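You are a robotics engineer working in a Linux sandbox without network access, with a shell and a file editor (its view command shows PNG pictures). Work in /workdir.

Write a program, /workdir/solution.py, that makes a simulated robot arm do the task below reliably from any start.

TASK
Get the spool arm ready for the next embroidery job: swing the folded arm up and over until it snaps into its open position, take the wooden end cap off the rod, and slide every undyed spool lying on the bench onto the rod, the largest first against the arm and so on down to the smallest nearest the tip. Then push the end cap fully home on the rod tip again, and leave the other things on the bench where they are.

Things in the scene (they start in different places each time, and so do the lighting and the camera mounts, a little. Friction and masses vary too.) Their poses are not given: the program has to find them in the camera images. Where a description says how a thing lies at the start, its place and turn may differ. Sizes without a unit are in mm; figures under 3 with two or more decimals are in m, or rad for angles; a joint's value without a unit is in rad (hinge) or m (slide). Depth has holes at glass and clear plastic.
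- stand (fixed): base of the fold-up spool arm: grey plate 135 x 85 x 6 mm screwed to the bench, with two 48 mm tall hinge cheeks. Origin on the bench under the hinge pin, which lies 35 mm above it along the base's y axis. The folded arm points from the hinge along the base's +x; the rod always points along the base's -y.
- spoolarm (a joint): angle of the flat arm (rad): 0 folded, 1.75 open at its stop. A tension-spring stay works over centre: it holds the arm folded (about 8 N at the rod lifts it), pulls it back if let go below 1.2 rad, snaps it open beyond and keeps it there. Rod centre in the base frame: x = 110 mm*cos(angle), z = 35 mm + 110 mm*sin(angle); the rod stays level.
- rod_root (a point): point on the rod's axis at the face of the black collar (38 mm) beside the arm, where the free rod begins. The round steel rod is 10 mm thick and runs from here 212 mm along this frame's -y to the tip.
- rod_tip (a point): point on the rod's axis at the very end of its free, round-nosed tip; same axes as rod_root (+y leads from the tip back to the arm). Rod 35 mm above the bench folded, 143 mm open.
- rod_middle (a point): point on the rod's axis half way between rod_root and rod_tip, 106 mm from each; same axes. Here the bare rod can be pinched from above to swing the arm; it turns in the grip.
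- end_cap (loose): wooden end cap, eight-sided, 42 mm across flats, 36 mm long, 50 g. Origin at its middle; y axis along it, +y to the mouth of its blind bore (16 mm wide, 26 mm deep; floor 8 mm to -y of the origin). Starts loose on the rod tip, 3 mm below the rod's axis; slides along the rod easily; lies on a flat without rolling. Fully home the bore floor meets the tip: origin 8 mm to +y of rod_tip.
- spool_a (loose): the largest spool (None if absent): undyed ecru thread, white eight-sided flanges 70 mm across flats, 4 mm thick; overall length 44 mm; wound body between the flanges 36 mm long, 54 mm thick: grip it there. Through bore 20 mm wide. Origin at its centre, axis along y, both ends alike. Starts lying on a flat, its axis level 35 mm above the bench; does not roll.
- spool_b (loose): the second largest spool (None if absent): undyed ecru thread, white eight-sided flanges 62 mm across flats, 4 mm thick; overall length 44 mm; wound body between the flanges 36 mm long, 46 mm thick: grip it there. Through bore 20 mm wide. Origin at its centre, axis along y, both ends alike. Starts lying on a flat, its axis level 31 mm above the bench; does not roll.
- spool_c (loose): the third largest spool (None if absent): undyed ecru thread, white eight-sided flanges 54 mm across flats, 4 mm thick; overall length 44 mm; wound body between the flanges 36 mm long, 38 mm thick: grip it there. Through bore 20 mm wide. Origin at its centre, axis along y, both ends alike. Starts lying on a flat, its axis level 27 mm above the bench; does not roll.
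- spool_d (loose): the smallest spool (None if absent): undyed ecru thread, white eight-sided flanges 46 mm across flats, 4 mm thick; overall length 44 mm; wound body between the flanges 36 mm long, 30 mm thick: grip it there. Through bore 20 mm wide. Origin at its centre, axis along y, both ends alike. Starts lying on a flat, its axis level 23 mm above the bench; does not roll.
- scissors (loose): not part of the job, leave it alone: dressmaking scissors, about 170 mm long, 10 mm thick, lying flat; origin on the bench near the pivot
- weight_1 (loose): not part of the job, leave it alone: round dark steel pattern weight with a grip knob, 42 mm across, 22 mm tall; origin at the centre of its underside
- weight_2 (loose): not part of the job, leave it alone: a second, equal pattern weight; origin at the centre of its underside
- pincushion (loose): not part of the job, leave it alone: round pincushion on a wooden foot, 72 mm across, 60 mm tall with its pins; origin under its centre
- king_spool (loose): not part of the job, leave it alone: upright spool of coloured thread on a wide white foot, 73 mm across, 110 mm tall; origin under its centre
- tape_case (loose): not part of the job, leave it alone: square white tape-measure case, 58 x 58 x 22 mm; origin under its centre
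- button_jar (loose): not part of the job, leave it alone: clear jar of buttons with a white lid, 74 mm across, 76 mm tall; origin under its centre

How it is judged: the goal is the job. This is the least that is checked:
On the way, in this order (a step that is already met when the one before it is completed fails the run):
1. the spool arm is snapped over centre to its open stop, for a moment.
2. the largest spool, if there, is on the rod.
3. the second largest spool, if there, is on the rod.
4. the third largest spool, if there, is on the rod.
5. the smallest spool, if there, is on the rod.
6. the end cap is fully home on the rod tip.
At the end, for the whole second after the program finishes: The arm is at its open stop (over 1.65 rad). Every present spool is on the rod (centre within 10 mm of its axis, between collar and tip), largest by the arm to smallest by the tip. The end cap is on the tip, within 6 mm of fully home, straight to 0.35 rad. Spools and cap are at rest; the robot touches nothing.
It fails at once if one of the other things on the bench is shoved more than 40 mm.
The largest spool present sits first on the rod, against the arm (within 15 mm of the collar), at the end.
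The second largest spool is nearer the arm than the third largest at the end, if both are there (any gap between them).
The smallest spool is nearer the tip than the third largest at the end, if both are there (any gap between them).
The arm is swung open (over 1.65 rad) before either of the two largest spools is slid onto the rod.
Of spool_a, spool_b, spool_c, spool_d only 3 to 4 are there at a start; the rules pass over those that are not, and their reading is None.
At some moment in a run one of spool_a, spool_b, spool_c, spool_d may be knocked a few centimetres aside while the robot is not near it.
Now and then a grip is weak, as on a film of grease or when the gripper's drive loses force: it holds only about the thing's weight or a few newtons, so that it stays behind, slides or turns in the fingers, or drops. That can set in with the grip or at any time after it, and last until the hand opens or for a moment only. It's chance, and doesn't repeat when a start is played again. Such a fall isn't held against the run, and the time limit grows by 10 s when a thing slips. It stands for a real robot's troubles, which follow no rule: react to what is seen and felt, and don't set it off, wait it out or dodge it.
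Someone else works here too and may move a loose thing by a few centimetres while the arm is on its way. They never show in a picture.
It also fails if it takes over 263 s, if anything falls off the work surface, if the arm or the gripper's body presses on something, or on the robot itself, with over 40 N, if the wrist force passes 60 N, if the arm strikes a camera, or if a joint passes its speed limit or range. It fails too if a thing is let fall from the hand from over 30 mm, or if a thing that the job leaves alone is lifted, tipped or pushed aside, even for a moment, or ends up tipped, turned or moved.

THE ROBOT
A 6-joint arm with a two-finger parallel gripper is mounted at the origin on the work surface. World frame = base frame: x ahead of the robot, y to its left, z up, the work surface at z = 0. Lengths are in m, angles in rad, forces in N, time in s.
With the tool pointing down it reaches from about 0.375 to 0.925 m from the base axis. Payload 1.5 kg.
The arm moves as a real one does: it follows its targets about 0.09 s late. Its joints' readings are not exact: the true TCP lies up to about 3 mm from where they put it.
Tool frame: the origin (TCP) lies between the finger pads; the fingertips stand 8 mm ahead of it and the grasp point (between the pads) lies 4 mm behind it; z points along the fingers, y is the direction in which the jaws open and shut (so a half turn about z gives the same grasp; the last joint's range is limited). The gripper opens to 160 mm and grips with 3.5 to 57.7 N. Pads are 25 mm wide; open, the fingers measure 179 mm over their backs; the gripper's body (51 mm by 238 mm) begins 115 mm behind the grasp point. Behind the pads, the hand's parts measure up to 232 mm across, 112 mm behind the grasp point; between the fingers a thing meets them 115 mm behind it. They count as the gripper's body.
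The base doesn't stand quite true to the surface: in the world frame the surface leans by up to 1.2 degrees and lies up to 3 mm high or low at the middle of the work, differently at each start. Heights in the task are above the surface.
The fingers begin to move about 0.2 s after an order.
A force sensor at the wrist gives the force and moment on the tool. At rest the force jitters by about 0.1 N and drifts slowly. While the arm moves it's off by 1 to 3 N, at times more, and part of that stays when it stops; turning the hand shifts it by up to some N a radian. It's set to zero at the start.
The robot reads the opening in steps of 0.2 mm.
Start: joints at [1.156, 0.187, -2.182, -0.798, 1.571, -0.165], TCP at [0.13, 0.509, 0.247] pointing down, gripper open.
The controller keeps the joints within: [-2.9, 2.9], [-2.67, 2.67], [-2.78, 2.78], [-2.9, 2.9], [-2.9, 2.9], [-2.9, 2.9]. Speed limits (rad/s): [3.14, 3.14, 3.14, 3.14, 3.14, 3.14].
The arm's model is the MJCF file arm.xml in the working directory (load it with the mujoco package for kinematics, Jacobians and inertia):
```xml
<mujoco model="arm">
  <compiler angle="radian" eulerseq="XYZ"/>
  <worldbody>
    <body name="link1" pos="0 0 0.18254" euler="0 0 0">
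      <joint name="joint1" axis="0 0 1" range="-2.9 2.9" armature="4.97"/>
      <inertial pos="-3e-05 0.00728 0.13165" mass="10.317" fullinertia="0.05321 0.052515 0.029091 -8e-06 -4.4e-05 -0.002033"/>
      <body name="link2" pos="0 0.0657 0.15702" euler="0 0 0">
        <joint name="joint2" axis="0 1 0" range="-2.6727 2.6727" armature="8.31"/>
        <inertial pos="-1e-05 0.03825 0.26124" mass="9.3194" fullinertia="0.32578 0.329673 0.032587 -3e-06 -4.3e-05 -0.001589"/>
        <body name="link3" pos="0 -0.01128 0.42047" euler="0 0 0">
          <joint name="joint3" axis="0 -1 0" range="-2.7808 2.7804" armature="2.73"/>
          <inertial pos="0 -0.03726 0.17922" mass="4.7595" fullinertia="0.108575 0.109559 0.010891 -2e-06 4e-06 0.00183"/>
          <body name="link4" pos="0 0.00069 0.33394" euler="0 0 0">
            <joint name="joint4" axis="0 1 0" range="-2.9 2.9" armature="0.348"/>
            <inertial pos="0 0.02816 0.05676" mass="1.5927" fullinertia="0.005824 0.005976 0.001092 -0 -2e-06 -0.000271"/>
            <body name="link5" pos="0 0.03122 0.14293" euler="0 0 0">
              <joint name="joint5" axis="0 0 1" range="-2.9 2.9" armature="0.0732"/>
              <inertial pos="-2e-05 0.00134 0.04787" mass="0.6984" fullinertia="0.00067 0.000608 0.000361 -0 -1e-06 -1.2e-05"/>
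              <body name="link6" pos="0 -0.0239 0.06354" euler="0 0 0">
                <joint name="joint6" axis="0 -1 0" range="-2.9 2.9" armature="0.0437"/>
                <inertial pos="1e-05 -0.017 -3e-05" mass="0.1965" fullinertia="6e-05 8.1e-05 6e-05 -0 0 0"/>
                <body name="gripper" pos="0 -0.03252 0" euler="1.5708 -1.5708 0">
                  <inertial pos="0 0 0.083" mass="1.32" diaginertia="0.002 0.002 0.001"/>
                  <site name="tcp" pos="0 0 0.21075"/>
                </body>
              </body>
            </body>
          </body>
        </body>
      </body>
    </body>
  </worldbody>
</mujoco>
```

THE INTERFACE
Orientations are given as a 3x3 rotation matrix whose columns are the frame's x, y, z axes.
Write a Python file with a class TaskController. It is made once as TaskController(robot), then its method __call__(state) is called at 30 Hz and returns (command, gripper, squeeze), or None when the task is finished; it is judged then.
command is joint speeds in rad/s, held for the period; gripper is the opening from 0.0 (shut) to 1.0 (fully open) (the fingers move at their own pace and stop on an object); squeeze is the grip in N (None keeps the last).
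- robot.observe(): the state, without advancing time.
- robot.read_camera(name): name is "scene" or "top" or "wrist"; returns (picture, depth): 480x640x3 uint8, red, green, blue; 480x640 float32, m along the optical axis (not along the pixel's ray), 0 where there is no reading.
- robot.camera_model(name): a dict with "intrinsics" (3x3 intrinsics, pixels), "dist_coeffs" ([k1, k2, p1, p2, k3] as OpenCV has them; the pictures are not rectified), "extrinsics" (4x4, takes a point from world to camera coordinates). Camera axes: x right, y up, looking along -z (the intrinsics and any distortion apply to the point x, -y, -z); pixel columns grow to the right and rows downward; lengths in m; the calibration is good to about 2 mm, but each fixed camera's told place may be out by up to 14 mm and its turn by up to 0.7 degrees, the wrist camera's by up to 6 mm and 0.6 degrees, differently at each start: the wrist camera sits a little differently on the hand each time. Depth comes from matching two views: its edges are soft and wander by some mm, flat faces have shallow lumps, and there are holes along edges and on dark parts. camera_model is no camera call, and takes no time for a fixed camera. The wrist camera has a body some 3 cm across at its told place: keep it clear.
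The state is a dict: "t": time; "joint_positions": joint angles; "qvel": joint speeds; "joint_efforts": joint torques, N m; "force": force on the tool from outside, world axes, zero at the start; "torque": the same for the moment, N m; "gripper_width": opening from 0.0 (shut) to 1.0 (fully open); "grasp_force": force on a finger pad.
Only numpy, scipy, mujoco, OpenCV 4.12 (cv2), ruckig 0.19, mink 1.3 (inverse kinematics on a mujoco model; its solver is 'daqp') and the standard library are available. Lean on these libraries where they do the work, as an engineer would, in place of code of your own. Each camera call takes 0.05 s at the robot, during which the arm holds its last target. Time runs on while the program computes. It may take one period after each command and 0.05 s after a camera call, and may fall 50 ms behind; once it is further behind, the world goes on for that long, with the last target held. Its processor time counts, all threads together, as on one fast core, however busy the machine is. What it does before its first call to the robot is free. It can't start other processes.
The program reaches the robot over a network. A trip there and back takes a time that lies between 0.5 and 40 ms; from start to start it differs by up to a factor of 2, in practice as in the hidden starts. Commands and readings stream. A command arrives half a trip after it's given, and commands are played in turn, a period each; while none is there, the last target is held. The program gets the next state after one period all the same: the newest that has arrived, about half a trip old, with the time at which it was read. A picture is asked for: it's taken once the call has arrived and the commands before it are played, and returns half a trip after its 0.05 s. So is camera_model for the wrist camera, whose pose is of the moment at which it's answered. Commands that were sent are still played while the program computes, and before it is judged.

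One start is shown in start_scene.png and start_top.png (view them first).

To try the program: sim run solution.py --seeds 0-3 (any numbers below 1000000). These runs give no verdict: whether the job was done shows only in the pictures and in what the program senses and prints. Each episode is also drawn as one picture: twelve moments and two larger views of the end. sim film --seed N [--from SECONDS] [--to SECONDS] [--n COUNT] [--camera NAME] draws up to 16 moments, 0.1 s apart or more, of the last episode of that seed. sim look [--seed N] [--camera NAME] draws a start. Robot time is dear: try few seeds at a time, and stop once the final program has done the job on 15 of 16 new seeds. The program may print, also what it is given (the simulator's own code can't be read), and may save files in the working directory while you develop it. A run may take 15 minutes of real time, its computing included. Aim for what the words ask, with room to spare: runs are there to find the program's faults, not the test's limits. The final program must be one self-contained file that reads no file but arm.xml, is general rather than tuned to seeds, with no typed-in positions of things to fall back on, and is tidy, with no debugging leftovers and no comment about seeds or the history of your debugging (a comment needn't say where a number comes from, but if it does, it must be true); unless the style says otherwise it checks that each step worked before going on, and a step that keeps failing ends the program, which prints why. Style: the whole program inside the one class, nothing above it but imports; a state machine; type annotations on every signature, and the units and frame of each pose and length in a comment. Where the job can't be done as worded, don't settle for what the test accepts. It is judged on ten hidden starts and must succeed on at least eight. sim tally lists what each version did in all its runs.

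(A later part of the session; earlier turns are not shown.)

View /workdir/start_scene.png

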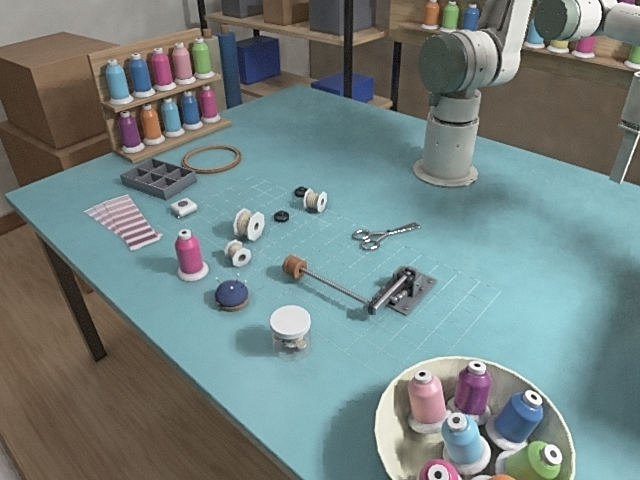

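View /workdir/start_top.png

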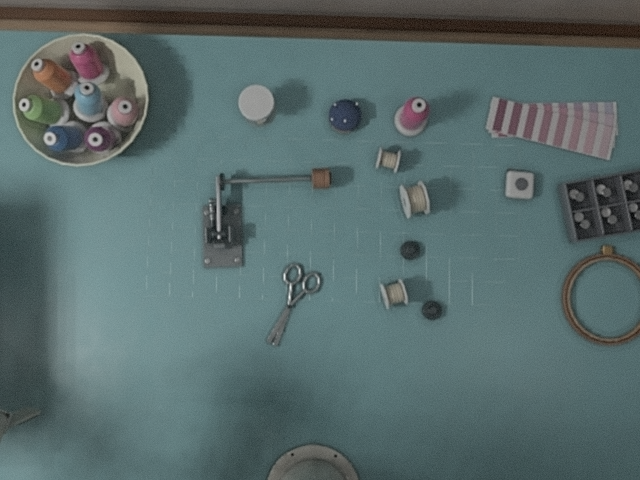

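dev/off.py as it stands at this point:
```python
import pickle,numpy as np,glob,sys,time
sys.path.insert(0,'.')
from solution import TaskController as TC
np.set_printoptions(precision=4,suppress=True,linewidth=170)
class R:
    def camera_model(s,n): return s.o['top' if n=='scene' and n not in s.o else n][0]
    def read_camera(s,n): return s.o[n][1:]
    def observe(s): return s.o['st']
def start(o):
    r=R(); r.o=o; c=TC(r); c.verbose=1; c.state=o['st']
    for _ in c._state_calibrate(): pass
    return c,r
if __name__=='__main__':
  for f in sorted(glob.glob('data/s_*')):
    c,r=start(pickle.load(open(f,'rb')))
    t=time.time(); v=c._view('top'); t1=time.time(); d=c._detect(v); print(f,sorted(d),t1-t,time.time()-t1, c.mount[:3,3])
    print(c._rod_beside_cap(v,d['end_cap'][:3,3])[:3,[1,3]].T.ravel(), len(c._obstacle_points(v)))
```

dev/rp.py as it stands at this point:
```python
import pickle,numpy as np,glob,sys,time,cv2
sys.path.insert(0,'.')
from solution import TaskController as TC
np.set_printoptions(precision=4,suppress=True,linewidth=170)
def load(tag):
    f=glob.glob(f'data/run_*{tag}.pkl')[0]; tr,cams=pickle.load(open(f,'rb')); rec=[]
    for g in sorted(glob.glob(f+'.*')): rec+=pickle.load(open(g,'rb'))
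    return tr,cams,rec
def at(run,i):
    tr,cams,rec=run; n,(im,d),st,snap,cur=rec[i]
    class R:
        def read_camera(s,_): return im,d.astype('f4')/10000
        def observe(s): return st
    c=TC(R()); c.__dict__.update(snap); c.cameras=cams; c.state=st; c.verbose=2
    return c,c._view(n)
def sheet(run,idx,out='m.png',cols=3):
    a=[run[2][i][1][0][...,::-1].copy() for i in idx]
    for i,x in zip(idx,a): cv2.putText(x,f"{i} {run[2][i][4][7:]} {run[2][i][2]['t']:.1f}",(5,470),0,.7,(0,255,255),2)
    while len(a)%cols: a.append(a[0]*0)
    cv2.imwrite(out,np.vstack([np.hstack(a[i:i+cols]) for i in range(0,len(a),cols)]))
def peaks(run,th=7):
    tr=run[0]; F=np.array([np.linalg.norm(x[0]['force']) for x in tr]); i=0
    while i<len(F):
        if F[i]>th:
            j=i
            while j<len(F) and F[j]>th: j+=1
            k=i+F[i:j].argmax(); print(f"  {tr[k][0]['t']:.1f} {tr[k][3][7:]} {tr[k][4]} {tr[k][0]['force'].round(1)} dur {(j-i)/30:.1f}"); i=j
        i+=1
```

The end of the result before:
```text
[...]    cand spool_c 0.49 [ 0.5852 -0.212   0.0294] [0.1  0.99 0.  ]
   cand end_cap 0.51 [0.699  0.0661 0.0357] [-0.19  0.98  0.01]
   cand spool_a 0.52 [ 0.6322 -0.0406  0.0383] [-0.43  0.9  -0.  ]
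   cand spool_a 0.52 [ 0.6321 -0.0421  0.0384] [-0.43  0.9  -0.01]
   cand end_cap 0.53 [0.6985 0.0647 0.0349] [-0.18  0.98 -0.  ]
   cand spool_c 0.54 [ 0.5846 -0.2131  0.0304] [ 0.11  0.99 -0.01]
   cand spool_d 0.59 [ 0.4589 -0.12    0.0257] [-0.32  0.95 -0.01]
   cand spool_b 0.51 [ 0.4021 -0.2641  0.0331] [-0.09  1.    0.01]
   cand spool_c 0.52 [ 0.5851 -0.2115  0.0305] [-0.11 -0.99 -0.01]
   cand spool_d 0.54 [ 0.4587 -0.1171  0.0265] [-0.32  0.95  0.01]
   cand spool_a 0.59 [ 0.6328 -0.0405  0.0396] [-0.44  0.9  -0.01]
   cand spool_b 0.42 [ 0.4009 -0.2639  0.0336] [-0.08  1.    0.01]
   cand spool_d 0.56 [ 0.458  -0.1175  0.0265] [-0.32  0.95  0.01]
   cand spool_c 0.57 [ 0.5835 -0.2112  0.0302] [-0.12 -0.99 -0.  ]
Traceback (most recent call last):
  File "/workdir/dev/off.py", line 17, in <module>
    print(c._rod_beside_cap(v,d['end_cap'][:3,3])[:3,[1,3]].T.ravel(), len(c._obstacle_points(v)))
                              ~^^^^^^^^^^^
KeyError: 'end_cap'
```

```bash
cd /workdir; cat > dev/tops.py <<'E'
from off import *
import rp,io,contextlib
def show(c,v):
    c.verbose=2; b=io.StringIO()
    with contextlib.redirect_stdout(b): d=c._detect(v)
    print(len(d),'cap' if 'end_cap' in d else '---',[l[14:34] for l in b.getvalue().split('\n') if 'try end_cap' in l])
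for f in sorted(glob.glob('data/s_*')):
    with contextlib.redirect_stdout(io.StringIO()): c,r=start(pickle.load(open(f,'rb')))
    show(c,c._view('top'))
for f in glob.glob('data/run_*.pkl'):
    r=rp.load(f[-10:-4])
    for i,x in enumerate(r[2]):
        if x[0]=='top': print(f[-10:-4],i,end=' '); show(*rp.at(r,i))
E
OMP_NUM_THREADS=1 python dev/tops.py
```

```text
5 cap [' 1.63 [0.31 0.  ] [ ']
5 cap [' 1.57 [0.38 0.  ] [0']
4 --- [' 1.84 [0.22 0.16] [ ']
4 cap [' 1.73 [0.39 0.  ] [0']
4 cap [' 1.68 [0.27 0.06] [ ']
5 cap [' 1.82 [0.33 0.  ] [0']
5 cap [' 1.64 [0.31 0.  ] [ ']
5 cap [' 1.78 [0.34 0.  ] [0']
5 cap [' 1.59 [0.31 0.  ] [0']
4 cap [' 1.46 [0.4 0. ] [0.5']
5 cap [' 1.69 [0.37 0.  ] [0']
4 --- []
669099 2 4 cap [' 1.64 [0.29 0.05] [ ']
496243 2 4 cap [' 1.67 [0.26 0.08] [ ']
496243 14 4 cap [' 1.75 [0.32 0.08] [ ']
496243 20 3 --- [' 1.65 [0.3  0.11] [ ']
496243 31 1 --- [' 1.67 [0.31 0.12] [ ']
496243 36 1 --- [' 1.66 [0.32 0.15] [ ']
496243 40 2 cap [' 1.67 [0.31 0.08] [ ']
496243 46 2 cap [' 1.49 [0.34 0.09] [ ']
496243 50 1 --- [' 1.54 [0.31 0.11] [ ']
496243 55 1 --- [' 1.67 [0.29 0.1 ] [ ']
306221 2 5 cap [' 1.82 [0.25 0.  ] [ ']
447335 2 5 cap [' 1.77 [0.24 0.04] [ ']
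447335 37 1 --- [' 1.72 [0.33 0.11] [ ']
```

```bash
cd /workdir; OMP_NUM_THREADS=1 python - <<'E'
import sys; sys.path.insert(0,'dev')
from off import *
import rp,io,contextlib
def st(c,v):
    low=v['solid']&(v['height']>.012)&(v['height']<.085); P=v['points'][low]; w=v['warmth'][low]
    m=w>.03; out=[]
    for s in c._blob_centres(P[m].astype(float)):
        k=m&(np.linalg.norm(P[:,:2]-s,axis=1)<.025)
        if abs(s[1])<.39 and k.sum(): out.append(tuple(np.percentile(w[k],[50,90]).round(2).tolist()))
    print(sorted(out)[::-1][:4], len(c._blob_centres(P[w>.11].astype(float))))
for f in sorted(glob.glob('data/s_*')):
    with contextlib.redirect_stdout(io.StringIO()): c,r=start(pickle.load(open(f,'rb')))
    v=c._view('top'); st(c,v)
low=v['solid']&(v['height']>.012)&(v['height']<.085)&(v['warmth']>.11); print(c._blob_centres(v['points'][low].astype(float)),low.sum())
for t in ('669099','447335','496243'):
    r=rp.load(t)
    for i in (4,10,11,12,17,31,32): print(r[2][i][0],end=''); st(*rp.at(r,i))
E
```

```text
[(0.13, 0.15), (0.05, 0.05), (0.05, 0.05), (0.05, 0.05)] 1
[(0.14, 0.16), (0.05, 0.07), (0.05, 0.06), (0.05, 0.05)] 1
[(0.12, 0.15), (0.07, 0.11), (0.05, 0.06), (0.05, 0.06)] 1
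[(0.13, 0.16), (0.05, 0.06), (0.05, 0.06), (0.05, 0.06)] 1
[(0.11, 0.13), (0.05, 0.05), (0.04, 0.05), (0.04, 0.05)] 1
[(0.13, 0.15), (0.07, 0.1), (0.05, 0.05), (0.05, 0.05)] 1
[(0.13, 0.15), (0.07, 0.11), (0.06, 0.06), (0.05, 0.09)] 1
[(0.13, 0.15), (0.07, 0.11), (0.05, 0.07), (0.05, 0.06)] 1
[(0.11, 0.13), (0.07, 0.1), (0.05, 0.06), (0.05, 0.05)] 1
[(0.14, 0.16), (0.05, 0.06), (0.05, 0.06), (0.05, 0.05)] 1
[(0.14, 0.16), (0.07, 0.11), (0.05, 0.06), (0.05, 0.06)] 1
[(0.1, 0.12), (0.04, 0.05), (0.04, 0.05), (0.04, 0.04)] 0
[] 598
wrist[(0.19, 0.21), (0.05, 0.06)] 1
wrist[(0.19, 0.21)] 1
wrist[] 0
wrist[] 0
wrist[(0.05, 0.06), (0.05, 0.06), (0.05, 0.06)] 0
wrist[(0.18, 0.21)] 1
wrist[(0.18, 0.21)] 1
wrist[(0.17, 0.2), (0.05, 0.06)] 1
wrist[(0.17, 0.2)] 1
wrist[(0.05, 0.06)] 0
wrist[(0.05, 0.06), (0.05, 0.06)] 0
wrist[(0.16, 0.19), (0.06, 0.07), (0.05, 0.06)] 1
wrist[(0.17, 0.19), (0.05, 0.06)] 1
wrist[(0.05, 0.06)] 0
wrist[(0.19, 0.21), (0.05, 0.06)] 1
wrist[(0.18, 0.21), (0.05, 0.06)] 1
wrist[(0.05, 0.06), (0.05, 0.06)] 0
wrist[(0.17, 0.22), (0.05, 0.06), (0.05, 0.06)] 1
wrist[(0.15, 0.19), (0.05, 0.05), (0.04, 0.05)] 1
top[(0.11, 0.13), (0.06, 0.09), (0.04, 0.05)] 1
scene[(0.13, 0.15), (0.09, 0.12)] 1
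```

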